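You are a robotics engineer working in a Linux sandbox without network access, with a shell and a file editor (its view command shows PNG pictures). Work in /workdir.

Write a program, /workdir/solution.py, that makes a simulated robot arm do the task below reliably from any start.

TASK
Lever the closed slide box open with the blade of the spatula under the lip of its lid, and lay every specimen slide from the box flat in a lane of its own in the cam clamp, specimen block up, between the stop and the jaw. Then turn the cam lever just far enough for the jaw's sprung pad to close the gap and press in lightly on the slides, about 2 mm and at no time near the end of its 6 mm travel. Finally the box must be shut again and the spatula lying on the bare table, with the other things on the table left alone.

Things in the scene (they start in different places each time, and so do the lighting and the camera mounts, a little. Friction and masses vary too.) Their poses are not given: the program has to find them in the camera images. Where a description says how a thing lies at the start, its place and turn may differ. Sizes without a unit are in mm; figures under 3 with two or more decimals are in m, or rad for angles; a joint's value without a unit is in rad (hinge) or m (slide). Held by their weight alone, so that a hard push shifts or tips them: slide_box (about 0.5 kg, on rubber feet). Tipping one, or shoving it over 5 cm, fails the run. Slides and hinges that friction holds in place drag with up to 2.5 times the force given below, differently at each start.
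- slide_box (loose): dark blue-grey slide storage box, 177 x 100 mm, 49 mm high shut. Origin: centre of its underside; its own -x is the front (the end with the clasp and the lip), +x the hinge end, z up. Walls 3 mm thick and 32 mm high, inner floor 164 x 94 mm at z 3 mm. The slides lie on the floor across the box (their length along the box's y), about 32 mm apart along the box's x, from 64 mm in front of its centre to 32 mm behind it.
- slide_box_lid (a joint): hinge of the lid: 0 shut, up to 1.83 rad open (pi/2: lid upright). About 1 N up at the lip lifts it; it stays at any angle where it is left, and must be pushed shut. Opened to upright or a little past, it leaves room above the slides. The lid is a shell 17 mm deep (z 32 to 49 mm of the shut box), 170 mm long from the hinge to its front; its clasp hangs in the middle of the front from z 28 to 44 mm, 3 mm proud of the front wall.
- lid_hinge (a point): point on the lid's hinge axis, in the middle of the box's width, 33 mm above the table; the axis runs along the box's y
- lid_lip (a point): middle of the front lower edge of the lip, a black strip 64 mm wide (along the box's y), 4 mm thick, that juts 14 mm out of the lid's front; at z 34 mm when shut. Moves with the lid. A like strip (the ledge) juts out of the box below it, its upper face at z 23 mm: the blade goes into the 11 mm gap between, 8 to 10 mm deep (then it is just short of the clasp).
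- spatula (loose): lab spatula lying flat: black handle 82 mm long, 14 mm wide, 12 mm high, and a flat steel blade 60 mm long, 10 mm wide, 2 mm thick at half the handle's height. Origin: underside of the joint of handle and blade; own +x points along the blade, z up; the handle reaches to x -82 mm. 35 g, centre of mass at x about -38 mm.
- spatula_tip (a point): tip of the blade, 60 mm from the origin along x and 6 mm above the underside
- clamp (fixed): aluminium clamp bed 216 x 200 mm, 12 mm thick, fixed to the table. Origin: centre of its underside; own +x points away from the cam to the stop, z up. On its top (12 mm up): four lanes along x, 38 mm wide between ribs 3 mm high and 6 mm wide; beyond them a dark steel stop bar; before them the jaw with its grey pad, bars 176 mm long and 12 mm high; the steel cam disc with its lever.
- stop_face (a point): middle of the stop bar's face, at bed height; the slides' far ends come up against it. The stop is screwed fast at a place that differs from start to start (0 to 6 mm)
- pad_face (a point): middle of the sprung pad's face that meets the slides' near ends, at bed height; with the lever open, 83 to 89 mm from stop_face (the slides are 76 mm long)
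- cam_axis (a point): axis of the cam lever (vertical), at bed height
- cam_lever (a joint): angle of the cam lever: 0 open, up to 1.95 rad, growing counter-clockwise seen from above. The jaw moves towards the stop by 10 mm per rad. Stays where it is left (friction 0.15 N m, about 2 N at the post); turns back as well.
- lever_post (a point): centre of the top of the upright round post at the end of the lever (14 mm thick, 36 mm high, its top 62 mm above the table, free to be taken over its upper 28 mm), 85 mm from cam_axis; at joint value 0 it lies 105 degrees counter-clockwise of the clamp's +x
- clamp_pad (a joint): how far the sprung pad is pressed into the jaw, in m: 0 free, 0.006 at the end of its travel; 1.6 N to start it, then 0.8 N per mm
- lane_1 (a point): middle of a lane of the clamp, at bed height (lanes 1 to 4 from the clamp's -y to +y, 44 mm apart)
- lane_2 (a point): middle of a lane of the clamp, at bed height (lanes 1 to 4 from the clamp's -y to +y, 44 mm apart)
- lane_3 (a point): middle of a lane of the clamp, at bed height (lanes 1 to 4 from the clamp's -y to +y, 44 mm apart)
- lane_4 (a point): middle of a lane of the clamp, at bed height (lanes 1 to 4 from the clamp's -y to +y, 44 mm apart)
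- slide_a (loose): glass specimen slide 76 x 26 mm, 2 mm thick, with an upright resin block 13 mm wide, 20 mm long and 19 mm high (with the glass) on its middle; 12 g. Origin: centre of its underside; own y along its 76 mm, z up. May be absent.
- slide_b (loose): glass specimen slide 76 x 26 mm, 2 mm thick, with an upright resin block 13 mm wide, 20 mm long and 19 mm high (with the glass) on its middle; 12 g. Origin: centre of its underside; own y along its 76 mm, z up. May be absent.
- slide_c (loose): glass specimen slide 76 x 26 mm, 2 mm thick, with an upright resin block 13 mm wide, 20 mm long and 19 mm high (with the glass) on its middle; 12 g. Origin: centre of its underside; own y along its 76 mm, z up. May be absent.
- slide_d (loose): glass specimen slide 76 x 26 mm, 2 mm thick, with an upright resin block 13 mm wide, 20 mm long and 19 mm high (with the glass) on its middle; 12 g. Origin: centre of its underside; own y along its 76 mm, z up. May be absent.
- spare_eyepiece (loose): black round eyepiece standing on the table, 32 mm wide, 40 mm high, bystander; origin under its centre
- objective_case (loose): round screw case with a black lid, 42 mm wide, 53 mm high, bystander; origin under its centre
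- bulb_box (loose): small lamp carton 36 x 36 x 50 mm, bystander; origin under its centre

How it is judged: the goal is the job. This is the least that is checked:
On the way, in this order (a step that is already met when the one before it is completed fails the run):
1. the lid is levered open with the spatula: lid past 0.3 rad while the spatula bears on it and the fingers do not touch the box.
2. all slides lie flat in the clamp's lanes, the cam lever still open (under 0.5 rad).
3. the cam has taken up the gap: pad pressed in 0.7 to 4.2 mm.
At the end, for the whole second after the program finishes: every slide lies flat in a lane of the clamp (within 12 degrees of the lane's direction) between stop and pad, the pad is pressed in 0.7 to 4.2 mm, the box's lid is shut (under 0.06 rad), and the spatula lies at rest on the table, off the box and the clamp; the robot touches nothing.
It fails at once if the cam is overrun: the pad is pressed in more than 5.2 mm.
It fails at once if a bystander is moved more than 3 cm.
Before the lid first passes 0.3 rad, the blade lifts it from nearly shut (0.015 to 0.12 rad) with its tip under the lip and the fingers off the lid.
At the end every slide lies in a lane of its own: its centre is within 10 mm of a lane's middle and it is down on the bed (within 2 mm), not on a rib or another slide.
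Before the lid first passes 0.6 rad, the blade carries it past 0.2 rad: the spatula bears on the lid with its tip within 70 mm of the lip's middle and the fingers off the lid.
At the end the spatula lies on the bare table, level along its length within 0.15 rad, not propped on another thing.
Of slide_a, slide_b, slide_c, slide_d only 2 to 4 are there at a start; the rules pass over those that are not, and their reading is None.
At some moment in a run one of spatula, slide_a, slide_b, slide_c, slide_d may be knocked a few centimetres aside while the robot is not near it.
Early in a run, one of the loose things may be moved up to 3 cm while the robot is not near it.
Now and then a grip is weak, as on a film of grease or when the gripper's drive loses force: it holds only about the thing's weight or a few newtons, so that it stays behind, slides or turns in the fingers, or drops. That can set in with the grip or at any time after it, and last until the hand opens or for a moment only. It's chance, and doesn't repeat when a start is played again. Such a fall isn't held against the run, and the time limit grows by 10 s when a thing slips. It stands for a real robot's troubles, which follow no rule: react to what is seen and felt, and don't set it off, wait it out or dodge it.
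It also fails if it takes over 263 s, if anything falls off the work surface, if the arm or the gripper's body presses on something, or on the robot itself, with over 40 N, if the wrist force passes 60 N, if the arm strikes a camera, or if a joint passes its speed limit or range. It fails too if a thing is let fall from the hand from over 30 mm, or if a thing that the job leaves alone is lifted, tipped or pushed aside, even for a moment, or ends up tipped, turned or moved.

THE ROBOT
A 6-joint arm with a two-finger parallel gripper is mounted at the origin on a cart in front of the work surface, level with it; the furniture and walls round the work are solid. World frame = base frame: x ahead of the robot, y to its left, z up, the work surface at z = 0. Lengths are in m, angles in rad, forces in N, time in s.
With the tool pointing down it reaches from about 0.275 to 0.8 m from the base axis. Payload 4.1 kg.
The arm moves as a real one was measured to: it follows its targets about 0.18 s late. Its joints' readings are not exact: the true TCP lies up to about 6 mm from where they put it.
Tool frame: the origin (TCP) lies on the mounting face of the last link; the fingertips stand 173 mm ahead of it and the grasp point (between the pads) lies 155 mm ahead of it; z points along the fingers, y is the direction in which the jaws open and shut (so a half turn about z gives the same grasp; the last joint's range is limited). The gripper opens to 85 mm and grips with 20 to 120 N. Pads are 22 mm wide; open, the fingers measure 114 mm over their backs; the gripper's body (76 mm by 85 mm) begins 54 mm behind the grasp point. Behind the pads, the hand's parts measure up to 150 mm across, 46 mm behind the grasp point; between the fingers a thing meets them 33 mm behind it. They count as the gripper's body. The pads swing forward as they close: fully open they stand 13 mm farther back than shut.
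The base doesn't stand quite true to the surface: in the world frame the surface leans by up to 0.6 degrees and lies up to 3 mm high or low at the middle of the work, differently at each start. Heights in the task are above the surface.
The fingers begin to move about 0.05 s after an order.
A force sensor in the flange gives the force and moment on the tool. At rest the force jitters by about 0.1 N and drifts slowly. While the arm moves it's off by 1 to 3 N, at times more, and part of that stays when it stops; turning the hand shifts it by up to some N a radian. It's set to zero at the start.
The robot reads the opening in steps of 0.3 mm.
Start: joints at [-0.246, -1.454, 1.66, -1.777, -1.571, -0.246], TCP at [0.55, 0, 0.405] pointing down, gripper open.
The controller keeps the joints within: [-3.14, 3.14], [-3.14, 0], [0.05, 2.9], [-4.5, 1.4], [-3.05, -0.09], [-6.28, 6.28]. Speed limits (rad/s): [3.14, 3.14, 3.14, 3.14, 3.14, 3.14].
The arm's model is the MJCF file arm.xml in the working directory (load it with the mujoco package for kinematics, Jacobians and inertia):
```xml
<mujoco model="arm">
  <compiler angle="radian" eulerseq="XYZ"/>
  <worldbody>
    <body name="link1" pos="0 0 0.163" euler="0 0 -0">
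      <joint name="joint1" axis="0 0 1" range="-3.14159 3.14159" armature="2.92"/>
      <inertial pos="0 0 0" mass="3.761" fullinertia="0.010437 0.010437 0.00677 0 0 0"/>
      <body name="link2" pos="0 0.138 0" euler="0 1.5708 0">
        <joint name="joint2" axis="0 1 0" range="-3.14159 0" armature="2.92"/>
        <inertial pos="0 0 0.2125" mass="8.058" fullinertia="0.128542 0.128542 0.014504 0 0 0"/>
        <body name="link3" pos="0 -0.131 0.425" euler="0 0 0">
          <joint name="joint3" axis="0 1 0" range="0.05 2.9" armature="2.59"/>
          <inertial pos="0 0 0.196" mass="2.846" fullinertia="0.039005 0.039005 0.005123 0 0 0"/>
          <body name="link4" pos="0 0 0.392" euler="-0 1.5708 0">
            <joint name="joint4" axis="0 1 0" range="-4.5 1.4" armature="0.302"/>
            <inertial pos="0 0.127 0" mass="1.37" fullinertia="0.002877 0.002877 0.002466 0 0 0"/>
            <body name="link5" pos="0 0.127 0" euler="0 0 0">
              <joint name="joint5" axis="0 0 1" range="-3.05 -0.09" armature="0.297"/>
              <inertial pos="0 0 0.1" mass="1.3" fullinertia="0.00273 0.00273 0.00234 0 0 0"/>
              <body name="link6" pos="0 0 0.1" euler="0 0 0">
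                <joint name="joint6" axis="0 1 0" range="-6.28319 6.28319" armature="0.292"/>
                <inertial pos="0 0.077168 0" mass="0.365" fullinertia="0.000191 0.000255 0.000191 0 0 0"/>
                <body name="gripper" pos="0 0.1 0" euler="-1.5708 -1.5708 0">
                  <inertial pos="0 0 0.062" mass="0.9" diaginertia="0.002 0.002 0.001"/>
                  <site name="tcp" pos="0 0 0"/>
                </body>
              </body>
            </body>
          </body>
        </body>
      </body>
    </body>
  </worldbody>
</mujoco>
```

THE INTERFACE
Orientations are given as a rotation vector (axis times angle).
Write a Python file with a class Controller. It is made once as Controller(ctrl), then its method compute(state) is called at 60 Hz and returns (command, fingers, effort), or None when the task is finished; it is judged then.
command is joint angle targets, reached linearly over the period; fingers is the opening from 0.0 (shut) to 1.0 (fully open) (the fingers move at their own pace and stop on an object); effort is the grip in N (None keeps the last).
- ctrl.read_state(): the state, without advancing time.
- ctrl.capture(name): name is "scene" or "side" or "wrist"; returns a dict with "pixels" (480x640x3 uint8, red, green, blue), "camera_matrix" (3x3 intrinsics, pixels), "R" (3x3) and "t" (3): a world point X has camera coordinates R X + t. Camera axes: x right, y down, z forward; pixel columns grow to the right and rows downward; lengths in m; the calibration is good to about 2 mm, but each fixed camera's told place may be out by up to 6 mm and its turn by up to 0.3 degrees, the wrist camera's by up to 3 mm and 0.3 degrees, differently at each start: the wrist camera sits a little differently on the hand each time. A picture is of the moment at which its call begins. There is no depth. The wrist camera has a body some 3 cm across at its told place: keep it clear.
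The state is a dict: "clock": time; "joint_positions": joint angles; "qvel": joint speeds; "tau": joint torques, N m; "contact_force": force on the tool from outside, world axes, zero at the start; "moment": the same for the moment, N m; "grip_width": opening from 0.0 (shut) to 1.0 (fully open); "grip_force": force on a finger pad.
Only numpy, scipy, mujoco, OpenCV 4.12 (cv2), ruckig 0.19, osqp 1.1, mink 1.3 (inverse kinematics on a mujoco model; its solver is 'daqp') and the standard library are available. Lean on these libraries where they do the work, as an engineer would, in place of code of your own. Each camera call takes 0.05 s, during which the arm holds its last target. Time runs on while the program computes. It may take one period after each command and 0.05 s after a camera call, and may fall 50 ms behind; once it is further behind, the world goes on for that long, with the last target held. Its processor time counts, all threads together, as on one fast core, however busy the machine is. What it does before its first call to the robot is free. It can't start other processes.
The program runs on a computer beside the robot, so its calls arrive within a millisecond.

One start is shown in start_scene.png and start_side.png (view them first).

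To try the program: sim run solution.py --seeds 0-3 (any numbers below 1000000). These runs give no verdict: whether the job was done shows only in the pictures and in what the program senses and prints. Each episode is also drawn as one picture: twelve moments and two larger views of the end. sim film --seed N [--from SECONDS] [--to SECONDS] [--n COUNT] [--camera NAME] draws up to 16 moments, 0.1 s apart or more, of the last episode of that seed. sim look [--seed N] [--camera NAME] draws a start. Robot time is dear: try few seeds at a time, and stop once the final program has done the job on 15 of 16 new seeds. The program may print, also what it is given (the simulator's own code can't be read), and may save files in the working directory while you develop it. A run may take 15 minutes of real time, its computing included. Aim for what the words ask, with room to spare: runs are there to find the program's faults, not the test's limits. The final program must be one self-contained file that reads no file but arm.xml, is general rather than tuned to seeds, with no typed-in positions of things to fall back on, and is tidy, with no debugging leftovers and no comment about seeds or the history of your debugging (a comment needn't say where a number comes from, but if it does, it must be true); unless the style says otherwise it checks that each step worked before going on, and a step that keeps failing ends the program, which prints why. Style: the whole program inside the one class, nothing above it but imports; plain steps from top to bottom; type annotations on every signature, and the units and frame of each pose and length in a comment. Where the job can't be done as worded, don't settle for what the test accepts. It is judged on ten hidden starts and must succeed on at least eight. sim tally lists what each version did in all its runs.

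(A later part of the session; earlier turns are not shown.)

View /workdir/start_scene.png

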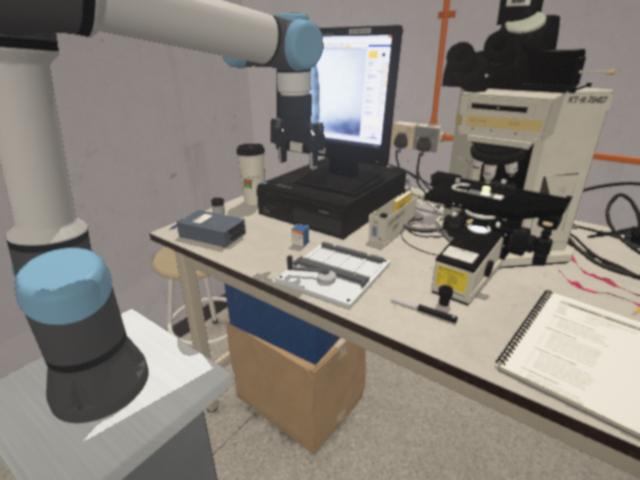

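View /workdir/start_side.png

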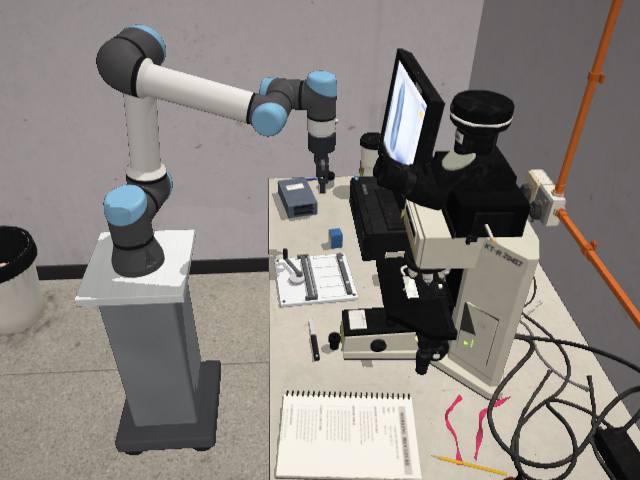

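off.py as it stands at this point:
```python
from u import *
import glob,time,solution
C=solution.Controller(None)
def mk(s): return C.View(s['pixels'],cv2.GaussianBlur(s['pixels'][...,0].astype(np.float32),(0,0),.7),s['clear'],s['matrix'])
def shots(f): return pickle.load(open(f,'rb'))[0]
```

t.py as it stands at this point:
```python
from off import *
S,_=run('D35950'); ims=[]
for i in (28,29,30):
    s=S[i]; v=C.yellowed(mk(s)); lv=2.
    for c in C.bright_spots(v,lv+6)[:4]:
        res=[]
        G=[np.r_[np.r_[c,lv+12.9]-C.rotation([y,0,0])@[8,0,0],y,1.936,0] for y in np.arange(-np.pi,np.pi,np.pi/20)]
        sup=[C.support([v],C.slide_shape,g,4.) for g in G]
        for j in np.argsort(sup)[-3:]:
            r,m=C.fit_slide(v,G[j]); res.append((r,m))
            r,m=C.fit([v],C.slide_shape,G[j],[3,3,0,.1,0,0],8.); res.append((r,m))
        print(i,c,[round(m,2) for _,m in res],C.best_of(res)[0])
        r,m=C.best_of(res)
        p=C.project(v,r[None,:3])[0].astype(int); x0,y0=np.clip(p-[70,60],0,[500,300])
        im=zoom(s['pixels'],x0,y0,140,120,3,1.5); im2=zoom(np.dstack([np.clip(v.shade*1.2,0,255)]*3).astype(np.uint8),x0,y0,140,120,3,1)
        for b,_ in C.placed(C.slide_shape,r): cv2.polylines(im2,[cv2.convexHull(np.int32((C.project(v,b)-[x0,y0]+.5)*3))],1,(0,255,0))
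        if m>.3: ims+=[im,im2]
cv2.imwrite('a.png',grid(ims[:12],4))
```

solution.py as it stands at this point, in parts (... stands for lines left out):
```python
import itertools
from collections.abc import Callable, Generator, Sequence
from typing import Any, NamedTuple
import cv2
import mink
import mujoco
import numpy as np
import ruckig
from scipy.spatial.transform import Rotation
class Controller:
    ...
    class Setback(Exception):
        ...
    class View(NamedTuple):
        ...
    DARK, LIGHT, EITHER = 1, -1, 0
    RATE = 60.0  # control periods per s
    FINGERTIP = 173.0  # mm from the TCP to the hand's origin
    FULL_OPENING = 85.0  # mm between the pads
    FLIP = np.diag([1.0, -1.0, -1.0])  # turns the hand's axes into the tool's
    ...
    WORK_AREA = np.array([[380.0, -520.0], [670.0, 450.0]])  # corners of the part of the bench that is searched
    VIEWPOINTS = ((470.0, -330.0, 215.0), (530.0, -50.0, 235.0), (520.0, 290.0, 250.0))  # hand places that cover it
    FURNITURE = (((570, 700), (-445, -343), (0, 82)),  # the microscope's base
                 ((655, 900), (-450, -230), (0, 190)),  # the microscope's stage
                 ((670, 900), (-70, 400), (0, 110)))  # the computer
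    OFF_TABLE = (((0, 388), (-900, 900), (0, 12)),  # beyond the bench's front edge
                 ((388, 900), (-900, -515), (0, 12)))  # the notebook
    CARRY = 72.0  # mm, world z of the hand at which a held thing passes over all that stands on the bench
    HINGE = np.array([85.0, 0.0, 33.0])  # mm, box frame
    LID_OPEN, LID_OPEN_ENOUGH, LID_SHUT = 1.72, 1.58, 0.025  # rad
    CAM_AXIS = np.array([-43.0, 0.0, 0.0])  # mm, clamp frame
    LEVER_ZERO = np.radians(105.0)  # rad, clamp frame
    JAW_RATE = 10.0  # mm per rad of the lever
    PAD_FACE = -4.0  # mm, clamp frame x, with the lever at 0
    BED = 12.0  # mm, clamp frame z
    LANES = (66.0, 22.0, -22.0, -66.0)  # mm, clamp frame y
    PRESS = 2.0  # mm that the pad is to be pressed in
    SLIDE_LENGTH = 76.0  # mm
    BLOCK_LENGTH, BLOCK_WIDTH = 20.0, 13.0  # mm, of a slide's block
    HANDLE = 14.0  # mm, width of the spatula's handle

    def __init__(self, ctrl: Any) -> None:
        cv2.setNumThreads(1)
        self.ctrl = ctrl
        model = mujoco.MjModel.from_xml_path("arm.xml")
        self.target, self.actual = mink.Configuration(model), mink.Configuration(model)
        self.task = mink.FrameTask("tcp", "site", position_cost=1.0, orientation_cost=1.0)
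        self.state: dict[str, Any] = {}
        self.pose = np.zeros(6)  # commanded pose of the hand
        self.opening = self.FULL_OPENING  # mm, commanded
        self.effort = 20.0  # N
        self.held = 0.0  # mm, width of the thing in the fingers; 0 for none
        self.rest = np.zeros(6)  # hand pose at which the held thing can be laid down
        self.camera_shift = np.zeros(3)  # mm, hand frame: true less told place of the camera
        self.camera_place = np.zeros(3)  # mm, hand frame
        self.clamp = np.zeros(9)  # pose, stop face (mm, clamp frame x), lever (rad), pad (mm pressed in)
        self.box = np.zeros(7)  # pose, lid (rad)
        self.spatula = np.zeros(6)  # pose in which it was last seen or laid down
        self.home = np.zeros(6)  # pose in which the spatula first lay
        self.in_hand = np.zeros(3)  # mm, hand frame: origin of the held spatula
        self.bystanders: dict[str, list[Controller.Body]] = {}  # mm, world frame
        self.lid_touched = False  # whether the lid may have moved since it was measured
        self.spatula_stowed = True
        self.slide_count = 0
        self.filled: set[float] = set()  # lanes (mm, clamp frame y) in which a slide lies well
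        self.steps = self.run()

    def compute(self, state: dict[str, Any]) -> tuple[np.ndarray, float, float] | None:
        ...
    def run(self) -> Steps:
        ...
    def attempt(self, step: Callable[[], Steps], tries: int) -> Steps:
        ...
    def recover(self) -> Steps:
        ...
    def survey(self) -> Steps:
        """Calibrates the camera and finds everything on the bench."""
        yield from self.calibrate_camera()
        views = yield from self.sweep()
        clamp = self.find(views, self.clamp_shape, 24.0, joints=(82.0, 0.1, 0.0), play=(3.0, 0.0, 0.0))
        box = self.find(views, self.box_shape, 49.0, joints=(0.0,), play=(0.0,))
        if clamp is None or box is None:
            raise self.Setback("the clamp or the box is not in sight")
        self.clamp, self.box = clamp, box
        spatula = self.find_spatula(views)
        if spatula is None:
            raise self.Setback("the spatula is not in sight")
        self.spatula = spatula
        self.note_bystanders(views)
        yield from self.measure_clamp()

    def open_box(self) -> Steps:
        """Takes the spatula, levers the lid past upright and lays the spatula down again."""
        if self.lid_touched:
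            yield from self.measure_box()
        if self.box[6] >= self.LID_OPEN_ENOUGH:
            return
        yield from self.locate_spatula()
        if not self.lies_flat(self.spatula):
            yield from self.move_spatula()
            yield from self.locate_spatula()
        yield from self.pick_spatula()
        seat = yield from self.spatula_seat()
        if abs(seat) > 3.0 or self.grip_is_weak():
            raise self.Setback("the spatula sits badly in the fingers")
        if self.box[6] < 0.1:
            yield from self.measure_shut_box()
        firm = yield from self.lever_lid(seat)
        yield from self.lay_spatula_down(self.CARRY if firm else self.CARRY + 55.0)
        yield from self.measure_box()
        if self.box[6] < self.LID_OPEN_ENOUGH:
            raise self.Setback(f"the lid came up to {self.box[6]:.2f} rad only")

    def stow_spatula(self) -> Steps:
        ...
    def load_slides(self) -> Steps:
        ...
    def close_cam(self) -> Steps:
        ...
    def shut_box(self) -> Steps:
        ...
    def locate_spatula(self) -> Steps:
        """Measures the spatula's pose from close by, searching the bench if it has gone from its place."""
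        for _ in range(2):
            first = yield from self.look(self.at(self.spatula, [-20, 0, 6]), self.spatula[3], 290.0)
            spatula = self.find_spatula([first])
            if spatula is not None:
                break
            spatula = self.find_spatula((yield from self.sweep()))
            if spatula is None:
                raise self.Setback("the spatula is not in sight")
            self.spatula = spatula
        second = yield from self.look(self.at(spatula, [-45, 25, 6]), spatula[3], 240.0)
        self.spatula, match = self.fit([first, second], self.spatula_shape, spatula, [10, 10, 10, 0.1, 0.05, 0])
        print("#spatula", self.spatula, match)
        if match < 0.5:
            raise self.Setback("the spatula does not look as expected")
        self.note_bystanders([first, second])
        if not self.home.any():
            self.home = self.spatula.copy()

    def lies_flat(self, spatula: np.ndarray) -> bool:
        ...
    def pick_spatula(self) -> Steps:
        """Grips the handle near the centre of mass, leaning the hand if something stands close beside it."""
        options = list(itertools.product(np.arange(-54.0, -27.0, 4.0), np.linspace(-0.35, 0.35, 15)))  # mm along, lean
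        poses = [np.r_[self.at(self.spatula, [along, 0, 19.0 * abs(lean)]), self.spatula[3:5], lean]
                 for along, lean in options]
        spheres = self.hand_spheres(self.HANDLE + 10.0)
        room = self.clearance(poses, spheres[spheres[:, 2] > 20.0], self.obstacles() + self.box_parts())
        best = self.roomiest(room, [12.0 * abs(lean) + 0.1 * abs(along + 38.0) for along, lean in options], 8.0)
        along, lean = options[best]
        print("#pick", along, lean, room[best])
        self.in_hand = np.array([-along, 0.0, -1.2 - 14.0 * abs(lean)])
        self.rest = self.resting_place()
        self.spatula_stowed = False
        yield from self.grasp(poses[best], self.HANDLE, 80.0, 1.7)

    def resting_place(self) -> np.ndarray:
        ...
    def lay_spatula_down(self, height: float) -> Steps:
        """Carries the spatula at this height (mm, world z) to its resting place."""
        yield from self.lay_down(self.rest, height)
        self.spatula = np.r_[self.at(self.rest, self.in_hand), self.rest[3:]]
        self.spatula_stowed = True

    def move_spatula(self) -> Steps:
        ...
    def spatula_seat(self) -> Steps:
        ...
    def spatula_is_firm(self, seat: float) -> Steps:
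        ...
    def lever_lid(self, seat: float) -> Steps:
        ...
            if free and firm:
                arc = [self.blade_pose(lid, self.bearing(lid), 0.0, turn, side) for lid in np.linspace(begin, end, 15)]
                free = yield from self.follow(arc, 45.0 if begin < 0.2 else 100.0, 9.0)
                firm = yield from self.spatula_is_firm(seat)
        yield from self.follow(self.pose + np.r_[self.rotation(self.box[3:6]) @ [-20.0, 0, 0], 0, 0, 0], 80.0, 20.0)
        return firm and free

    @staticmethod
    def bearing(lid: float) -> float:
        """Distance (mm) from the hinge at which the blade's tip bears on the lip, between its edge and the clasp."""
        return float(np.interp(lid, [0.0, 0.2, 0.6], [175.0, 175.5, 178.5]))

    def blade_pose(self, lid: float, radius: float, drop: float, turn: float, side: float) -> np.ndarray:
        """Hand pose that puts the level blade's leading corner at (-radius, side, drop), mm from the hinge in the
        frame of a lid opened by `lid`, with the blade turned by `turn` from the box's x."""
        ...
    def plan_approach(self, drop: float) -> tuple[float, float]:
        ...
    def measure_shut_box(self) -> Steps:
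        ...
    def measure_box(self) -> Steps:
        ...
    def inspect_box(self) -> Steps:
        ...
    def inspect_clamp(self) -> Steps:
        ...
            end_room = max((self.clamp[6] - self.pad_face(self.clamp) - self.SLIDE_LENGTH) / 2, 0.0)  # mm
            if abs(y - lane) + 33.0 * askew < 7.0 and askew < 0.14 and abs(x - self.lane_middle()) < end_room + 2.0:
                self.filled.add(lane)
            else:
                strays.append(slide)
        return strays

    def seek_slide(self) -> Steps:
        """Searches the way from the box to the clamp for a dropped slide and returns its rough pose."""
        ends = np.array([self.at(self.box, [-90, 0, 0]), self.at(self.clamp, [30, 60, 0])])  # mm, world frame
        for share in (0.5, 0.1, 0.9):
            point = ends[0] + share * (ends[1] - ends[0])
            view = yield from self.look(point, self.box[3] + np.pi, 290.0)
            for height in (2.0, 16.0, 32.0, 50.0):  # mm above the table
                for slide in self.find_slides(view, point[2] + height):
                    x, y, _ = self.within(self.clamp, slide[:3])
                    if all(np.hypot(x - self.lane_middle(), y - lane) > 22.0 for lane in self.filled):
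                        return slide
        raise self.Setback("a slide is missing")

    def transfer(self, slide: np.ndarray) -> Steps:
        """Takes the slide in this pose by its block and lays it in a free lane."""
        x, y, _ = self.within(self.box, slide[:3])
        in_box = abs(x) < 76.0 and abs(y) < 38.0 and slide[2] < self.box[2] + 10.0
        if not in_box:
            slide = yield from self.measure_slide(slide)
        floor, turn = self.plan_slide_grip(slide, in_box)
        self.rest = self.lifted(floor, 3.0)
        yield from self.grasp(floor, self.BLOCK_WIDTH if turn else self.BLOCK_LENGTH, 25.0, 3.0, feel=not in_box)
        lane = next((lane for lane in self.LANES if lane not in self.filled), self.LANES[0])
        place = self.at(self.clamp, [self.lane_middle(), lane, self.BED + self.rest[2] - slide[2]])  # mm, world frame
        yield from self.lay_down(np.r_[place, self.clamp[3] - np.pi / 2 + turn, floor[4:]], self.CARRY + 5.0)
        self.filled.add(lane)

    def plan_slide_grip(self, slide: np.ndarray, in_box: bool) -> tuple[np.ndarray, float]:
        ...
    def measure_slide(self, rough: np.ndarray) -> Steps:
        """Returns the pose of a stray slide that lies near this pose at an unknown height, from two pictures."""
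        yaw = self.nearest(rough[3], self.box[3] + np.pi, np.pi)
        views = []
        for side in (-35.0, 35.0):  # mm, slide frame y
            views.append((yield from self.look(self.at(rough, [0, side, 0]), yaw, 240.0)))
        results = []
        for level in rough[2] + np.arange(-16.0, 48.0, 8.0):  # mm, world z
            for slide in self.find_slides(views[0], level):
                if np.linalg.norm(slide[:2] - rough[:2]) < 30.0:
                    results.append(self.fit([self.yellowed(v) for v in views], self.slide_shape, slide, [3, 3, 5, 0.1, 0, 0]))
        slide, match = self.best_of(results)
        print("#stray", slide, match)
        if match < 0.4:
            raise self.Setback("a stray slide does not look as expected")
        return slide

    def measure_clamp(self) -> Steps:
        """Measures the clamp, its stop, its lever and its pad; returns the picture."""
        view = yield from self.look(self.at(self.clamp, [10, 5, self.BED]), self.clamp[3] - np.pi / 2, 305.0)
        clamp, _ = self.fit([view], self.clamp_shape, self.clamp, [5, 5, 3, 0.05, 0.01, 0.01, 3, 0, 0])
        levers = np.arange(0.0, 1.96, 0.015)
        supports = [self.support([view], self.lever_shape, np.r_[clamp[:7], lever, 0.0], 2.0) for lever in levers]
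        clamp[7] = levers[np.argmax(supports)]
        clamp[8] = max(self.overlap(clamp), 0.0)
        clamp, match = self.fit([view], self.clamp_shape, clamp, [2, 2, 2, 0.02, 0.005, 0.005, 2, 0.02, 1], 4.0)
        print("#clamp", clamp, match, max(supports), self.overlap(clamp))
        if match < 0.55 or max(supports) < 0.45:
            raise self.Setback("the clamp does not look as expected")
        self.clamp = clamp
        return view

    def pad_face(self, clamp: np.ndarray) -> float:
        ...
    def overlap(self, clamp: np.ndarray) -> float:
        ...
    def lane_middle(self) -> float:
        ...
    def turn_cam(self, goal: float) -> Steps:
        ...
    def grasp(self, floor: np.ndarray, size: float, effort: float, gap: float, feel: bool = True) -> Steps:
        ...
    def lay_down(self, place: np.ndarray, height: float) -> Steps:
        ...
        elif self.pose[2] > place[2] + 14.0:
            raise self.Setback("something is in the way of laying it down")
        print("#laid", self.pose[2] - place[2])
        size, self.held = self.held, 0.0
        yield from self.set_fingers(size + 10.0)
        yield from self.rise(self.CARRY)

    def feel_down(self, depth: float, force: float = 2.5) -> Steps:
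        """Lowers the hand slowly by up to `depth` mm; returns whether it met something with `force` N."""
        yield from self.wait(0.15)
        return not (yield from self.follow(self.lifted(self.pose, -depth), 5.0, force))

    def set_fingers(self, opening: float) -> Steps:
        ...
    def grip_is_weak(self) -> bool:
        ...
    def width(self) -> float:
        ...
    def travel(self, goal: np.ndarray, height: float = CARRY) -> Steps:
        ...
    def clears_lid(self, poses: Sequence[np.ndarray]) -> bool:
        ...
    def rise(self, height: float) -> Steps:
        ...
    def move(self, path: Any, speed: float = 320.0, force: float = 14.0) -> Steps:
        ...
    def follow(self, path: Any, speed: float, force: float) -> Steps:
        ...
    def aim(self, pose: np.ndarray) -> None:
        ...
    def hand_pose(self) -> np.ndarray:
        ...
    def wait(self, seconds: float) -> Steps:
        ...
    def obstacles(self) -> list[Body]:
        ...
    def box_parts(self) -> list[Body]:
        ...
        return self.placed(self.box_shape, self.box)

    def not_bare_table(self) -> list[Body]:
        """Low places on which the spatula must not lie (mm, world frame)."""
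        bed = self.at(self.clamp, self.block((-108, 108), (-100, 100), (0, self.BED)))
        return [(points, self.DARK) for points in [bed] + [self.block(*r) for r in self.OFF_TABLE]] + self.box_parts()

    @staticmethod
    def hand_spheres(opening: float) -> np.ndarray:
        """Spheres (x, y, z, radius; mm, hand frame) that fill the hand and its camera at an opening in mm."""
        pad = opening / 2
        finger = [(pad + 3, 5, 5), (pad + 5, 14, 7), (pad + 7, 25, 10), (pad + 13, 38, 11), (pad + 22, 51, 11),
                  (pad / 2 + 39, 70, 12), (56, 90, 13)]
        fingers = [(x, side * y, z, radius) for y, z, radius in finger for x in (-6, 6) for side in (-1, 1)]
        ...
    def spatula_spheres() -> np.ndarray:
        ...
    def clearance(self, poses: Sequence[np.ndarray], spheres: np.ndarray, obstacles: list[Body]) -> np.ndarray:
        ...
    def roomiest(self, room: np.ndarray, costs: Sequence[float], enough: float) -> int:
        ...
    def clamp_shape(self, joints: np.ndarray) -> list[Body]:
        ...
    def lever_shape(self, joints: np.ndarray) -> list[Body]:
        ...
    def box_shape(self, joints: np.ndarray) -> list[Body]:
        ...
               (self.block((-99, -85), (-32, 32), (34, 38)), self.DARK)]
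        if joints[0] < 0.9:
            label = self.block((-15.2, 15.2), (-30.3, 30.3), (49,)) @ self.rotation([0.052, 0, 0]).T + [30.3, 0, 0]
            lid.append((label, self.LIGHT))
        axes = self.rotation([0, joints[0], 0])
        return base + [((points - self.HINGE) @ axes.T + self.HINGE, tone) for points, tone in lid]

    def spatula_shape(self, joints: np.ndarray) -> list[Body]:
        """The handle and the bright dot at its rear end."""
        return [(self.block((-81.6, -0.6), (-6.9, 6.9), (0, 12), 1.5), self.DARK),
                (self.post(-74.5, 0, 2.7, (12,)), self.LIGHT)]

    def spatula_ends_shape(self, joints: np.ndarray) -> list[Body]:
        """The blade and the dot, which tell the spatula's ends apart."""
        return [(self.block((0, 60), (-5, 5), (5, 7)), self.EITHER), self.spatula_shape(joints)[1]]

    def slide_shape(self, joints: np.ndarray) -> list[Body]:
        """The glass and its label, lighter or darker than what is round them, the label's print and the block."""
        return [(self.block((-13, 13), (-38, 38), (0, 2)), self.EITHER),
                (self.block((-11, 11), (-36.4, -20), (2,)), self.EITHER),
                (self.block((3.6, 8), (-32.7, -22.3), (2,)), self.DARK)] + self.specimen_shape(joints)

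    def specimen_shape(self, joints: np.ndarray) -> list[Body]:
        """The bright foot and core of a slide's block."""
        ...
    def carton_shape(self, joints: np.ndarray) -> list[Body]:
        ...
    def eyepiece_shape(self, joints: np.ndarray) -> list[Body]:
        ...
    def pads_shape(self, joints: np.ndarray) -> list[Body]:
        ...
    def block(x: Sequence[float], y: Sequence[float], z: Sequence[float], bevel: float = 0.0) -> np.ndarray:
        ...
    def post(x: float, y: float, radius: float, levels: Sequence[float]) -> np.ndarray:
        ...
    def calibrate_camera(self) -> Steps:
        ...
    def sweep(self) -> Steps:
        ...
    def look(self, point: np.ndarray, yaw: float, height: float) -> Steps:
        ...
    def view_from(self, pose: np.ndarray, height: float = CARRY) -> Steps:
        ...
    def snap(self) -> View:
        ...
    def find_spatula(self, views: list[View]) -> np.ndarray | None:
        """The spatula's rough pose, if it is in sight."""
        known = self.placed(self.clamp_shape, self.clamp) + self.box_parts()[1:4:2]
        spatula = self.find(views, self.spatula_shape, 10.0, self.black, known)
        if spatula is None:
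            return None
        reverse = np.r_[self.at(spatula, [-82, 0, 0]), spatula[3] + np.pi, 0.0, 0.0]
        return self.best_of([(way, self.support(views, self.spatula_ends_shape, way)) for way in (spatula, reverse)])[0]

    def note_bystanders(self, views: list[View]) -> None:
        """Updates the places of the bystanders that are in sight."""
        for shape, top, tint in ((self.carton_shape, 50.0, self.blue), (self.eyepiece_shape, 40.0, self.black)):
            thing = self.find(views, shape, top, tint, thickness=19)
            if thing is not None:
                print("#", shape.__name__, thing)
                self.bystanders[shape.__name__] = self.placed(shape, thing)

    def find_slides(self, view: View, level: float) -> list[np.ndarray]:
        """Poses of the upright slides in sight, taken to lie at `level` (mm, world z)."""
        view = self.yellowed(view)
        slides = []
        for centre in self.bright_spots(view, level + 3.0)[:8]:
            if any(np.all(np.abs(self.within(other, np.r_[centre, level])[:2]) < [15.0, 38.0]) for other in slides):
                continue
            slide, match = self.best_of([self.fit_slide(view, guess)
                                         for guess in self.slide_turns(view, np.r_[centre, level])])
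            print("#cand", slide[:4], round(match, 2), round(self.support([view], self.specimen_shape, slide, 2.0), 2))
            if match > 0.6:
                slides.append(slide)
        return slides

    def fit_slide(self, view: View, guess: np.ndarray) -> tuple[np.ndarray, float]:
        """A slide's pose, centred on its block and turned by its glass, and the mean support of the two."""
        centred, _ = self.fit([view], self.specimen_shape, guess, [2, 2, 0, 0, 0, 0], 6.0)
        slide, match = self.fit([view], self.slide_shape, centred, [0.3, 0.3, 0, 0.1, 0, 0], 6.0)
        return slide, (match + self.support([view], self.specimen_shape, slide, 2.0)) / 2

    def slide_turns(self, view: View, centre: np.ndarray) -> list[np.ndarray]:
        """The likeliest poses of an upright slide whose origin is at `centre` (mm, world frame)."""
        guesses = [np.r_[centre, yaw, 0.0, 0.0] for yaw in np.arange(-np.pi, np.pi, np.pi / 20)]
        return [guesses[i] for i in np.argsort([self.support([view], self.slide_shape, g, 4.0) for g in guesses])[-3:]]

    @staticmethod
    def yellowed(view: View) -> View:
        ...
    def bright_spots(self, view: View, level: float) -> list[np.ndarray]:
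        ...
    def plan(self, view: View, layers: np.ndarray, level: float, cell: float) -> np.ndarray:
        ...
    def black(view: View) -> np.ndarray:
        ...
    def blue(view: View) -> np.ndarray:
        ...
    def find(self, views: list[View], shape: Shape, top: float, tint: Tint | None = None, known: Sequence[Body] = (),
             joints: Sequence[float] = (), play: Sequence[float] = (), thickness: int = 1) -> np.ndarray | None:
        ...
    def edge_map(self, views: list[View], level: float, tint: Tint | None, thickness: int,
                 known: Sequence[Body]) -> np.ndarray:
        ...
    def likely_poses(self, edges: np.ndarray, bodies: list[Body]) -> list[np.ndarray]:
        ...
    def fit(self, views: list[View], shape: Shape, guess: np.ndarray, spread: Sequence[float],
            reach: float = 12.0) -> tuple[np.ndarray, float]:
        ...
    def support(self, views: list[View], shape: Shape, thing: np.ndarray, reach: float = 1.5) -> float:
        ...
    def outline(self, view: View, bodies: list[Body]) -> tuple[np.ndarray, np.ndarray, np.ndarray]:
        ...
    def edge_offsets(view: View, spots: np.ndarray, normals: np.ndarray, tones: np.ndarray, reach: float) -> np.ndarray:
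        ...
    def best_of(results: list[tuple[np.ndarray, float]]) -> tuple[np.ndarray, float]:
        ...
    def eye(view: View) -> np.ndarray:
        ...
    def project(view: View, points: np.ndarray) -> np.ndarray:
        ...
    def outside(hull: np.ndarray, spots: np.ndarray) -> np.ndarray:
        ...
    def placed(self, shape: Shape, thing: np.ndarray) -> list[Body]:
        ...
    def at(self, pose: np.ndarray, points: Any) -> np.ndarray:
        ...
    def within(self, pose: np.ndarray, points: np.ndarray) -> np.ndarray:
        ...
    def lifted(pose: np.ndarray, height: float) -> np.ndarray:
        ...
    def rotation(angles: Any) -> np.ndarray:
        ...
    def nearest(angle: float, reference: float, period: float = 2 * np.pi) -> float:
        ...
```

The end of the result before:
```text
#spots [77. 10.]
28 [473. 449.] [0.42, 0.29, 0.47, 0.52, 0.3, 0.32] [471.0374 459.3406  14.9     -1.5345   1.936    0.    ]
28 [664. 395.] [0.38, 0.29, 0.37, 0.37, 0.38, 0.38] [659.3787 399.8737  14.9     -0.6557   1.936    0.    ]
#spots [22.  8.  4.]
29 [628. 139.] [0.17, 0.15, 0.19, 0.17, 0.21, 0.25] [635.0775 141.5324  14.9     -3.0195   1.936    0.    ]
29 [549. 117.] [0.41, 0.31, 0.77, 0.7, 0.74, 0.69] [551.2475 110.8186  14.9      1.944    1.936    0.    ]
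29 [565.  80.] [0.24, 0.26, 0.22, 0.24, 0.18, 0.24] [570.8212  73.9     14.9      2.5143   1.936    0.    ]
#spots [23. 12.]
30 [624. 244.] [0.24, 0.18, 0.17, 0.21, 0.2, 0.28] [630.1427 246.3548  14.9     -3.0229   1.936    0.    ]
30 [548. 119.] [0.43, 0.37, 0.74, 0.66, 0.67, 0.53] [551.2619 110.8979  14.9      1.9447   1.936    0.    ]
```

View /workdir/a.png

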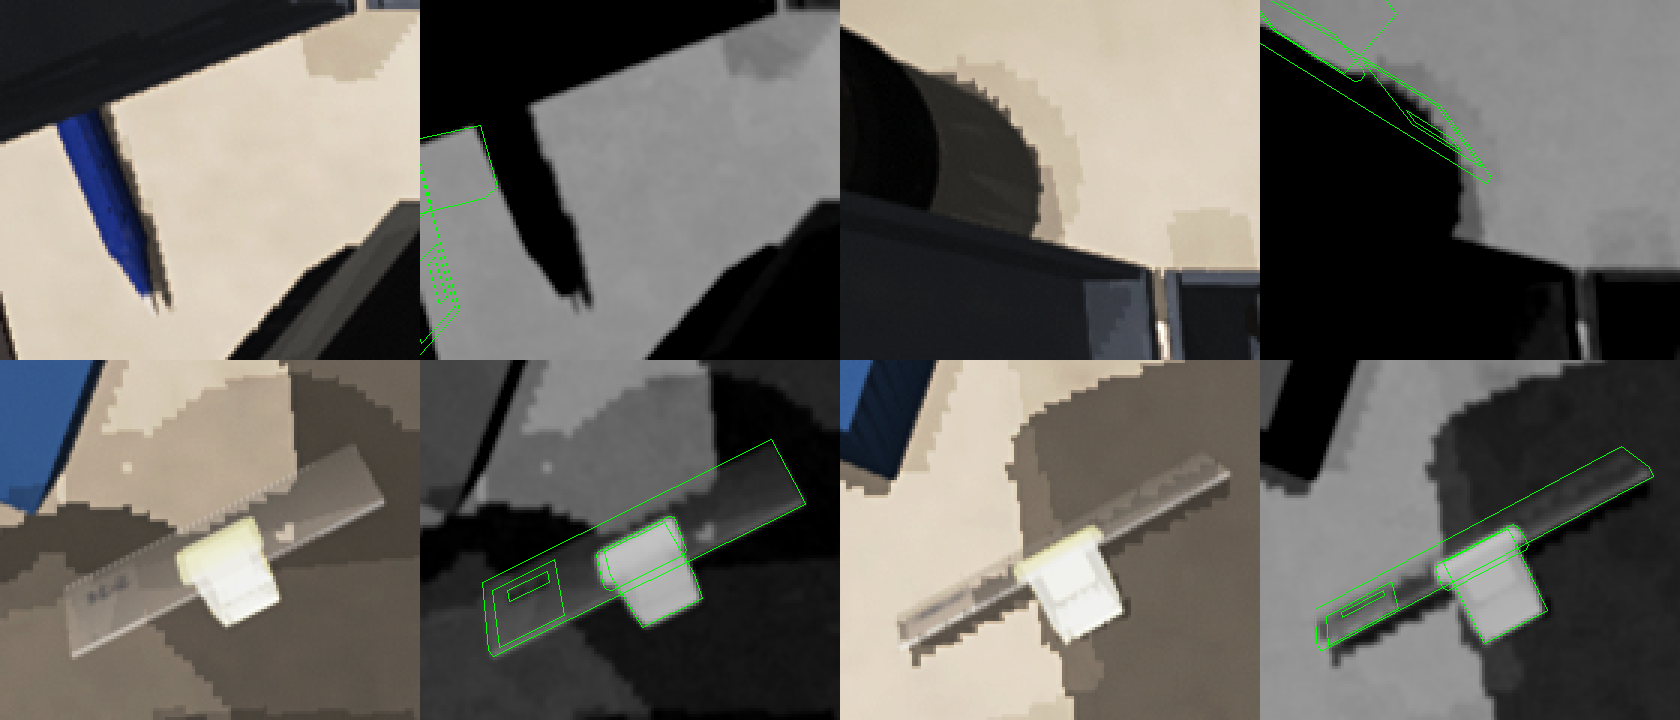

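```bash
cd /workdir && cp solution.py v2.py && python - <<'E'
s=open('solution.py').read()
def rep(a,b,n=1):
    global s
    assert s.count(a)==n,(s.count(a),a)
    s=s.replace(a,b)
def between(a,b,new):
    global s
    i=s.index(a); j=s.index(b,i); s=s[:i]+new+s[j:]
rep('''    HANDLE = 14.0  # mm, width of the spatula's handle
''','''    ON_SIDE = 1.936  # rad, pitch of a slide that rests on the edges of its glass and its block
    HANDLE = 14.0  # mm, width of the spatula's handle
''')
rep('''        self.spatula = np.zeros(6)  # pose in which it was last seen or laid down
        self.home = np.zeros(6)  # pose in which the spatula first lay
''','''        self.spatula = np.zeros(7)  # pose in which it was last seen or laid down, 1 if on its narrow side
        self.home = np.zeros(6)  # pose in which the spatula first lay
''')
rep('''        if not self.lies_flat(self.spatula):
            yield from self.move_spatula()
            yield from self.locate_spatula()
        yield from self.pick_spatula()
''','''        if not self.lies_flat(self.spatula) or (self.spatula[6] and not self.spatula_stowed):
            yield from self.move_spatula()
            yield from self.locate_spatula()
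        if self.spatula[6]:
            yield from self.topple(np.r_[self.at(self.spatula, [-38, -6, 10]), self.spatula[3] + np.pi / 2, 0.0, 0.0])
            yield from self.locate_spatula()
        if self.spatula[6]:
            raise self.Setback("the spatula stays on its narrow side")
        yield from self.pick_spatula()
''')
rep("[10, 10, 10, 0.1, 0.05, 0])","[10, 10, 10, 0.1, 0.05, 0, 0])")
rep("self.home = self.spatula.copy()","self.home = self.spatula[:6]")
rep("self.spatula = np.r_[self.at(self.rest, self.in_hand), self.rest[3:]]","self.spatula[:6] = np.r_[self.at(self.rest, self.in_hand), self.rest[3:]]")
rep("self.home = self.spatula[:6]","self.home = self.spatula[:6].copy()")
rep("yield from self.grasp(poses[best], self.HANDLE, 80.0, 1.7)","yield from self.grasp(poses[best], self.HANDLE - 2.0 * self.spatula[6], 80.0, 1.7)")
between("    def spatula_shape","    def slide_shape",'''    def spatula_shape(self, joints: np.ndarray) -> list[Body]:
        """The handle, lying flat (joint value 0) or on its narrow side (1)."""
        half, top = (5.9, 14.0) if joints[0] else (6.9, 12.0)
        return [(self.block((-81.6, -0.6), (-half, half), (0, top), 1.5), self.DARK)]

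    def blade_shape(self, joints: np.ndarray) -> list[Body]:
        """The blade and, unless it lies on its narrow side, the handle's bright dot; they tell how the spatula lies."""
        if joints[0]:
            return [(self.block((6, 60), (-1, 1), (2, 12)), self.EITHER)]
        return [(self.block((6, 60), (-5, 5), (5, 7)), self.EITHER), (self.post(-74.5, 0, 2.7, (12,)), self.LIGHT)]

''')
between("        spatula = self.find(views, self.spatula_shape","    def note_bystanders",'''        spatula = self.find(views, self.spatula_shape, 10.0, self.black, known, joints=(0.0,), play=(0.0,))
        if spatula is None:
            return None
        reverse = np.r_[self.at(spatula, [-82, 0, 0]), spatula[3] + np.pi, 0.0, 0.0]
        ways = [np.r_[pose, on_side] for pose in (spatula[:6], reverse) for on_side in (0.0, 1.0)]
        print("#ways", [round(self.support(views, self.blade_shape, way, 2.0), 2) for way in ways])
        return self.best_of([(way, self.support(views, self.blade_shape, way, 2.0)) for way in ways])[0]

''')
between("    def find_slides","    def fit_slide",'''    def find_slides(self, view: View, level: float, pitch: float = 0.0) -> list[np.ndarray]:
        """Poses of the slides in sight, taken to have this pitch and their origins at `level` (mm, world z)."""
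        view = self.yellowed(view)
        core = np.array([0.0, 0.0, 8.0 if pitch else 3.0])  # mm, slide frame: the middle of what looks brightest
        height = level + core[2] * np.cos(pitch)  # mm, world z
        slides = []
        for spot in self.bright_spots(view, height)[:8]:
            centre = np.r_[spot, height]  # mm, world frame
            if any(np.all(np.abs(self.within(other, centre)[:2]) < [15.0, 38.0]) for other in slides):
                continue
            turns = [[yaw, pitch, 0.0] for yaw in np.arange(-np.pi, np.pi, np.pi / 20)]
            guesses = [np.r_[centre - self.rotation(angles) @ core, angles] for angles in turns]
            likeliest = np.argsort([self.support([view], self.slide_shape, guess, 4.0) for guess in guesses])[-3:]
            slide, match = self.best_of([self.fit_slide(view, guesses[i]) for i in likeliest])
            print("#cand", slide[:4], round(match, 2), round(self.support([view], self.specimen_shape, slide, 2.0), 2))
            if match > 0.6:
                slides.append(slide)
        return slides

''')
between("    def slide_turns","    @staticmethod\n    def yellowed","")
between("    def seek_slide","    def transfer",'''    def seek_slide(self) -> Steps:
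        """Searches the way from the box to the clamp for a dropped slide and returns its rough pose."""
        ends = np.array([self.at(self.box, [-40, 0, 0]), self.at(self.clamp, [30, 20, 0])])  # mm, world frame
        lies = ((2.0, 0.0), (16.0, 0.0), (32.0, 0.0), (50.0, 0.0), (14.0, self.ON_SIDE), (25.0, self.ON_SIDE))
        for share in (0.5, 0.0, 1.0):
            point = ends[0] + share * (ends[1] - ends[0])
            view = yield from self.look(point, self.box[3] - np.pi / 2, 290.0)
            results = []
            for height, pitch in lies:  # mm of the origin above the table, rad
                for slide in self.find_slides(view, point[2] + height, pitch):
                    x, y, _ = self.within(self.clamp, slide[:3])
                    if all(np.hypot(x - self.lane_middle(), y - lane) > 22.0 for lane in self.filled):
                        results.append(self.fit_slide(self.yellowed(view), slide))
            if results:
                return self.best_of(results)[0]
        raise self.Setback("a slide is missing")

''')
rep('''        floor, turn = self.plan_slide_grip''','''        if slide[4]:
            edge = slide[:3] + self.rotation([slide[3], 0, 0]) @ [4.6, 0.0, 3.0]  # mm, world frame: under the glass's top
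            return (yield from self.topple(np.r_[edge, slide[3] + np.pi, 0.0, 0.0]))
        floor, turn = self.plan_slide_grip''')
rep('''"""Takes the slide in this pose by its block and lays it in a free lane."""''','''"""Takes the slide in this pose by its block and lays it in a free lane. One on its side is only righted."""''')
rep("self.find_slides(views[0], level):","self.find_slides(views[0], level, rough[4]):")
rep('''    def feel_down(''','''    def topple(self, edge: np.ndarray) -> Steps:
        """Tips a thing off its narrow side with the edges of both pads, which start the push at the pose `edge`
        and go along its x."""
        yaw = self.nearest(edge[3], -np.pi / 2, np.pi)
        path = [np.r_[self.at(edge, spot), yaw, 0.0, 0.0] for spot in ([-17, 0, 0], [-11, 0, 0], [6, 0, 6])]
        self.opening, self.effort = self.BLOCK_LENGTH + 8.0, 20.0
        spheres = self.hand_spheres(self.opening)
        if self.clearance(path, spheres[spheres[:, 2] > 20.0], self.obstacles() + self.box_parts()).min() < -3.0:
            raise self.Setback("there is no room to right it")
        yield from self.travel(self.lifted(path[0], 28.0))
        yield from self.move(path[0], 17.0, 5.0)
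        yield from self.move(path[1:], 60.0, 6.0)
        yield from self.rise(self.CARRY)

    def feel_down(''')
open('solution.py','w').write(s)
E
cat > t.py <<'E'
from off import *
import io,contextlib
for f in sorted(glob.glob('runs/*.run')):
    if f[5] in 'A': continue
    S,_=run(f[5:-4]); 
    g=lambda n:[b for s in S[:5] for b in s['bodies'] if b[0]==n and b[2]>.6][0][1]
    try: C.clamp=g('clamp_shape'); C.box=g('box_shape')
    except Exception: continue
    out=[]
    sets=[[1,2,3]]+[[i] for i,s in enumerate(S) if s['who']=='locate_spatula'][:6]
    if 'D34803' in f: sets+=[[9,10,11]]
    for idx in sets:
        o=io.StringIO()
        with contextlib.redirect_stdout(o): r=C.find_spatula([mk(S[i]) for i in idx])
        print(f[5:-4],idx,o.getvalue().replace('\n',' ')[20:],None if r is None else r[[0,1,2,3,6]].round(1))
S,_=run('D35950')
for i in (29,30):
  for p in (1.936,-1.936): C.find_slides(mk(S[i]),15.,p)
E
python t.py
```

```text
34803 [1, 2, 3] [0.91] #ways [0.06, 0.14, 0.79, 0.19]  [ 481.3 -393.3   -0.1    1.6    0. ]
34803 [5] [0.93] #ways [0.09, 0.15, 0.59, 0.05]  [ 480.6 -392.     2.6    1.6    0. ]
34803 [6] [0.94] #ways [0.09, 0.07, 0.72, 0.05]  [ 480.3 -392.5    2.2    1.6    0. ]
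34803 [8] [0.33, 0.47, 0.41, 0.39]  None
34803 [12] [0.62, 0.61] #ways [0.07, 0.0, 0.02, 0.62]  [486.8  65.7  -1.4   0.    1. ]
34803 [16] [0.45, 0.64, 0.42] #ways [0.0, 0.0, 0.08, 0.1]  [444.2   4.7  -3.    1.9   1. ]
34803 [17] [0.56, 0.59, 0.46] #ways [0.36, 0.23, 0.08, 0.1]  [465.4 -70.6  -2.1  -1.3   0. ]
34918 [1, 2, 3] [0.84] #ways [0.06, 0.0, 0.74, 0.17]  [ 511.5 -321.9   -0.8    1.7    0. ]
34918 [5] [0.93] #ways [0.04, 0.0, 0.84, 0.04]  [ 511.6 -322.7    2.1    1.7    0. ]
34918 [6] [0.93] #ways [0.05, 0.08, 0.75, 0.04]  [ 511.5 -322.8    1.7    1.7    0. ]
34918 [11] [0.93] #ways [0.0, 0.0, 0.67, 0.14]  [ 493.2 -259.2    1.7    1.7    0. ]
34918 [12] [0.93] #ways [0.04, 0.11, 0.74, 0.05]  [ 493.4 -259.1    2.     1.7    0. ]
34918 [32] [0.92] #ways [0.02, 0.02, 0.84, 0.04]  [ 471.4 -322.9    2.6    1.7    0. ]
34918 [33] [0.93] #ways [0.06, 0.07, 0.76, 0.05]  [ 471.3 -323.     2.     1.7    0. ]
35893 [1, 2, 3] [0.91] #ways [0.0, 0.0, 0.77, 0.2]  [ 509.3 -367.5    0.4    1.9    0. ]
35893 [5] [0.92] #ways [0.0, 0.0, 0.8, 0.03]  [ 508.9 -368.2    1.7    1.9    0. ]
35893 [6] [0.93] #ways [0.02, 0.03, 0.73, 0.03]  [ 508.5 -368.4    1.6    1.9    0. ]
35893 [24] [0.92] #ways [0.0, 0.0, 0.82, 0.06]  [ 468.1 -368.9    2.     1.9    0. ]
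35893 [25] [0.92] #ways [0.01, 0.02, 0.78, 0.0]  [ 467.7 -369.1    1.8    1.9    0. ]
35950 [1, 2, 3] [0.9] #ways [0.07, 0.22, 0.8, 0.06]  [ 515.8 -399.7   -2.1    1.5    0. ]
35950 [5] [0.92] #ways [0.19, 0.28, 0.85, 0.0]  [ 515.5 -399.8    0.2    1.5    0. ]
35950 [6] [0.93] #ways [0.07, 0.08, 0.76, 0.03]  [ 515.  -399.9   -1.2    1.5    0. ]
35971 [1, 2, 3] [0.67, 0.43, 0.21, 0.38] #ways [0.01, 0.01, 0.38, 0.11]  [ 459.4 -334.4   -0.2    1.5    0. ]
35971 [5] [0.9] #ways [0.09, 0.04, 0.77, 0.02]  [ 478.3 -343.3    4.1    1.5    0. ]
35971 [6] [0.93] #ways [0.09, 0.11, 0.75, 0.05]  [ 478.  -343.3    4.1    1.5    0. ]
35971 [26] [0.91] #ways [0.11, 0.05, 0.81, 0.04]  [ 448.  -323.5    4.5    1.4    0. ]
35971 [27] [0.92] #ways [0.1, 0.06, 0.75, 0.04]  [ 447.6 -323.5    4.3    1.5    0. ]
36082 [1, 2, 3] [0.91] #ways [0.0, 0.0, 0.73, 0.12]  [ 507.8 -352.8   -2.7    1.4    0. ]
36082 [5] [0.61, 0.92] #ways [0.0, 0.0, 0.64, 0.04]  [ 507.9 -354.5   -2.2    1.4    0. ]
36082 [6] [0.93] #ways [0.05, 0.03, 0.67, 0.0]  [ 507.4 -354.8   -3.6    1.4    0. ]
36082 [11] [0.93] #ways [0.0, 0.0, 0.69, 0.04]  [ 478.  -325.    -2.3    1.4    0. ]
36082 [12] [0.93] #ways [0.04, 0.03, 0.72, 0.0]  [ 477.5 -325.1   -3.6    1.4    0. ]
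36082 [36] [0.92] #ways [0.0, 0.0, 0.72, 0.04]  [ 477.7 -324.5   -2.     1.4    0. ]
36082 [37] [0.93] #ways [0.04, 0.05, 0.71, 0.03]  [ 477.2 -324.6   -3.7    1.4    0. ]
36186 [1, 2, 3] [0.89] #ways [0.11, 0.19, 0.63, 0.15]  [ 448.7 -391.5   -1.3    1.4    0. ]
36186 [5] [0.91] #ways [0.11, 0.16, 0.57, 0.02]  [ 449.7 -390.6    2.1    1.4    0. ]
36186 [6] [0.93] #ways [0.1, 0.15, 0.67, 0.02]  [ 449.4 -390.8    0.6    1.4    0. ]
36186 [7] [0.92] #ways [0.09, 0.17, 0.53, 0.04]  [ 450.2 -390.6    1.5    1.4    0. ]
36186 [8] [0.93] #ways [0.09, 0.13, 0.69, 0.02]  [ 449.7 -390.8    0.6    1.4    0. ]
36186 [10] [0.32, 0.43, 0.44, 0.5]  None
36186 [14] [0.41, 0.42, 0.44, 0.22]  None
36256 [1, 2, 3] [0.87] #ways [0.0, 0.0, 0.52, 0.09]  [ 512.5 -315.7   -1.     1.9    0. ]
36256 [5] [0.93] #ways [0.04, 0.1, 0.79, 0.05]  [ 511.8 -314.3    1.3    1.9    0. ]
36256 [6] [0.94] #ways [0.02, 0.0, 0.75, 0.05]  [ 511.6 -314.8    0.5    1.9    0. ]
36256 [7] [0.93] #ways [0.04, 0.13, 0.76, 0.01]  [ 514.2 -313.4    1.     1.9    0. ]
36256 [8] [0.93] #ways [0.04, 0.0, 0.77, 0.04]  [ 514.  -313.9    0.4    1.9    0. ]
36256 [30] [0.93] #ways [0.0, 0.0, 0.81, 0.08]  [ 475.  -288.8    0.7    2.     0. ]
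36256 [31] [0.93] #ways [0.0, 0.0, 0.76, 0.04]  [ 474.9 -288.8    0.3    2.     0. ]
36328 [1, 2, 3] [0.87] #ways [0.15, 0.06, 0.5, 0.07]  [ 509.8 -311.6   -1.6    1.8    0. ]
36328 [5] [0.91] #ways [0.07, 0.03, 0.79, 0.02]  [ 509.9 -310.9    0.     1.8    0. ]
36328 [6] [0.92] #ways [0.04, 0.04, 0.75, 0.03]  [ 509.6 -311.3   -1.5    1.8    0. ]
36328 [7] [0.92] #ways [0.04, 0.03, 0.8, 0.0]  [ 511.7 -310.3   -0.3    1.8    0. ]
36328 [8] [0.92] #ways [0.06, 0.03, 0.76, 0.04]  [ 511.5 -310.7   -1.6    1.8    0. ]
36328 [33] [0.91] #ways [0.0, 0.0, 0.78, 0.0]  [ 469.4 -321.3   -0.8    1.8    0. ]
36328 [34] [0.93] #ways [0.01, 0.0, 0.75, 0.05]  [ 469.2 -321.8   -1.9    1.8    0. ]
36904 [1, 2, 3] [0.8] #ways [0.0, 0.0, 0.44, 0.08]  [ 512.8 -338.7    0.4    1.7    0. ]
36904 [5] [0.92] #ways [0.0, 0.0, 0.82, 0.04]  [ 527.6 -327.6    0.9    1.7    0. ]
36904 [6] [0.93] #ways [0.0, 0.0, 0.72, 0.27]  [ 527.8 -327.8    0.6    1.7    0. ]
36904 [24] [0.92] #ways [0.0, 0.0, 0.85, 0.09]  [ 465.6 -368.3    1.2    1.7    0. ]
36904 [25] [0.93] #ways [0.0, 0.0, 0.73, 0.25]  [ 465.5 -368.7    0.5    1.7    0. ]
B35893 [1, 2, 3] [0.91] #ways [0.0, 0.0, 0.77, 0.2]  [ 509.3 -367.5    0.4    1.9    0. ]
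B35893 [5] [0.92] #ways [0.0, 0.0, 0.8, 0.03]  [ 508.9 -368.2    1.7    1.9    0. ]
B35893 [6] [0.93] #ways [0.02, 0.03, 0.73, 0.03]  [ 508.5 -368.4    1.6    1.9    0. ]
B35893 [24] [0.92] #ways [0.0, 0.0, 0.82, 0.06]  [ 468.1 -368.9    2.     1.9    0. ]
B35893 [25] [0.92] #ways [0.01, 0.02, 0.78, 0.0]  [ 467.7 -369.1    1.8    1.9    0. ]
B35971 [1, 2, 3] [0.67, 0.43, 0.21, 0.38] #ways [0.01, 0.01, 0.38, 0.11]  [ 459.4 -334.4   -0.2    1.5    0. ]
B35971 [5] [0.9] #ways [0.09, 0.04, 0.77, 0.02]  [ 478.3 -343.3    4.1    1.5    0. ]
B35971 [6] [0.93] #ways [0.09, 0.11, 0.75, 0.05]  [ 478.  -343.3    4.1    1.5    0. ]
B35971 [26] [0.91] #ways [0.11, 0.05, 0.81, 0.04]  [ 448.  -323.5    4.5    1.4    0. ]
B35971 [27] [0.92] #ways [0.1, 0.06, 0.75, 0.04]  [ 447.6 -323.5    4.3    1.5    0. ]
B36328 [1, 2, 3] [0.87] #ways [0.15, 0.06, 0.5, 0.07]  [ 509.8 -311.6   -1.6    1.8    0. ]
B36328 [5] [0.91] #ways [0.07, 0.03, 0.79, 0.02]  [ 509.9 -310.9    0.     1.8    0. ]
B36328 [6] [0.92] #ways [0.04, 0.04, 0.75, 0.03]  [ 509.6 -311.3   -1.5    1.8    0. ]
B36328 [7] [0.92] #ways [0.04, 0.03, 0.8, 0.0]  [ 511.7 -310.3   -0.3    1.8    0. ]
B36328 [8] [0.92] #ways [0.06, 0.03, 0.76, 0.04]  [ 511.5 -310.7   -1.6    1.8    0. ]
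B36328 [33] [0.91] #ways [0.0, 0.0, 0.78, 0.0]  [ 469.4 -321.3   -0.8    1.8    0. ]
B36328 [34] [0.93] #ways [0.01, 0.0, 0.75, 0.05]  [ 469.2 -321.8   -1.9    1.8    0. ]
D34803 [1, 2, 3] [0.91] #ways [0.06, 0.14, 0.79, 0.19]  [ 481.3 -393.3   -0.1    1.6    0. ]
D34803 [5] [0.93] #ways [0.09, 0.15, 0.59, 0.05]  [ 480.6 -392.     2.6    1.6    0. ]
D34803 [6] [0.94] #ways [0.09, 0.07, 0.72, 0.05]  [ 480.3 -392.5    2.2    1.6    0. ]
D34803 [8] [0.33, 0.47, 0.41, 0.39]  None
D34803 [12] [0.62, 0.61] #ways [0.07, 0.0, 0.02, 0.62]  [486.8  65.7  -1.4   0.    1. ]
D34803 [16] [0.45, 0.64, 0.42] #ways [0.0, 0.0, 0.08, 0.1]  [444.2   4.7  -3.    1.9   1. ]
D34803 [17] [0.56, 0.59, 0.46] #ways [0.36, 0.23, 0.08, 0.1]  [465.4 -70.6  -2.1  -1.3   0. ]
D34803 [9, 10, 11] [0.82] #ways [0.14, 0.15, 0.2, 0.57]  [485.4  66.6  -1.6   0.    1. ]
D35950 [1, 2, 3] [0.9] #ways [0.07, 0.22, 0.8, 0.06]  [ 515.8 -399.7   -2.1    1.5    0. ]
D35950 [5] [0.92] #ways [0.19, 0.28, 0.85, 0.0]  [ 515.5 -399.8    0.2    1.5    0. ]
D35950 [6] [0.93] #ways [0.07, 0.08, 0.76, 0.03]  [ 515.  -399.9   -1.2    1.5    0. ]
D36186 [1, 2, 3] [0.89] #ways [0.11, 0.19, 0.63, 0.15]  [ 448.7 -391.5   -1.3    1.4    0. ]
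D36186 [5] [0.91] #ways [0.11, 0.16, 0.57, 0.02]  [ 449.7 -390.6    2.1    1.4    0. ]
D36186 [6] [0.93] #ways [0.1, 0.15, 0.67, 0.02]  [ 449.4 -390.8    0.6    1.4    0. ]
D36186 [7] [0.92] #ways [0.09, 0.17, 0.53, 0.04]  [ 450.2 -390.6    1.5    1.4    0. ]
D36186 [8] [0.93] #ways [0.09, 0.13, 0.69, 0.02]  [ 449.7 -390.8    0.6    1.4    0. ]
D36186 [10] [0.32, 0.43, 0.44, 0.5]  None
D36186 [14] [0.41, 0.42, 0.44, 0.22]  None
s0a [1, 2, 3] [0.79] #ways [0.07, 0.07, 0.47, 0.37]  [ 427.3 -335.5   -3.     1.8    0. ]
s0a [5] [0.92] #ways [0.0, 0.0, 0.82, 0.04]  [ 427.4 -337.    -0.3    1.8    0. ]
s0a [6] [0.93] #ways [0.09, 0.06, 0.8, 0.02]  [ 427.  -336.4    0.7    1.8    0. ]
s0a [8] [0.92] #ways [0.02, 0.06, 0.8, 0.05]  [ 457.  -337.4   -0.8    1.8    0. ]
s0a [9] [0.93] #ways [0.08, 0.09, 0.78, 0.0]  [ 456.5 -336.7    0.7    1.8    0. ]
#spots [25. 10.  4.]
#cand [621.0502 138.1644  15.       0.0221] 0.22 0.24
#cand [551.2405 110.8257  15.       1.9453] 0.77 0.83
#cand [561.9093  84.9573  15.      -1.2537] 0.3 0.33
#spots [25. 10.  4.]
#cand [621.1378 138.1455  15.      -3.1206] 0.23 0.24
#cand [551.1354 110.7773  15.      -1.207 ] 0.72 0.83
#cand [571.8712  81.3815  15.       0.4955] 0.32 0.31
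#spots [24. 16.]
#cand [630.1148 243.5666  15.      -3.0142] 0.16 0.07
#cand [551.2129 110.9369  15.       1.9434] 0.72 0.79
#spots [24. 16.]
#cand [627.0357 237.6315  15.      -0.9405] 0.2 0.2
#cand [551.1258 110.9276  15.      -1.2176] 0.7 0.8
```

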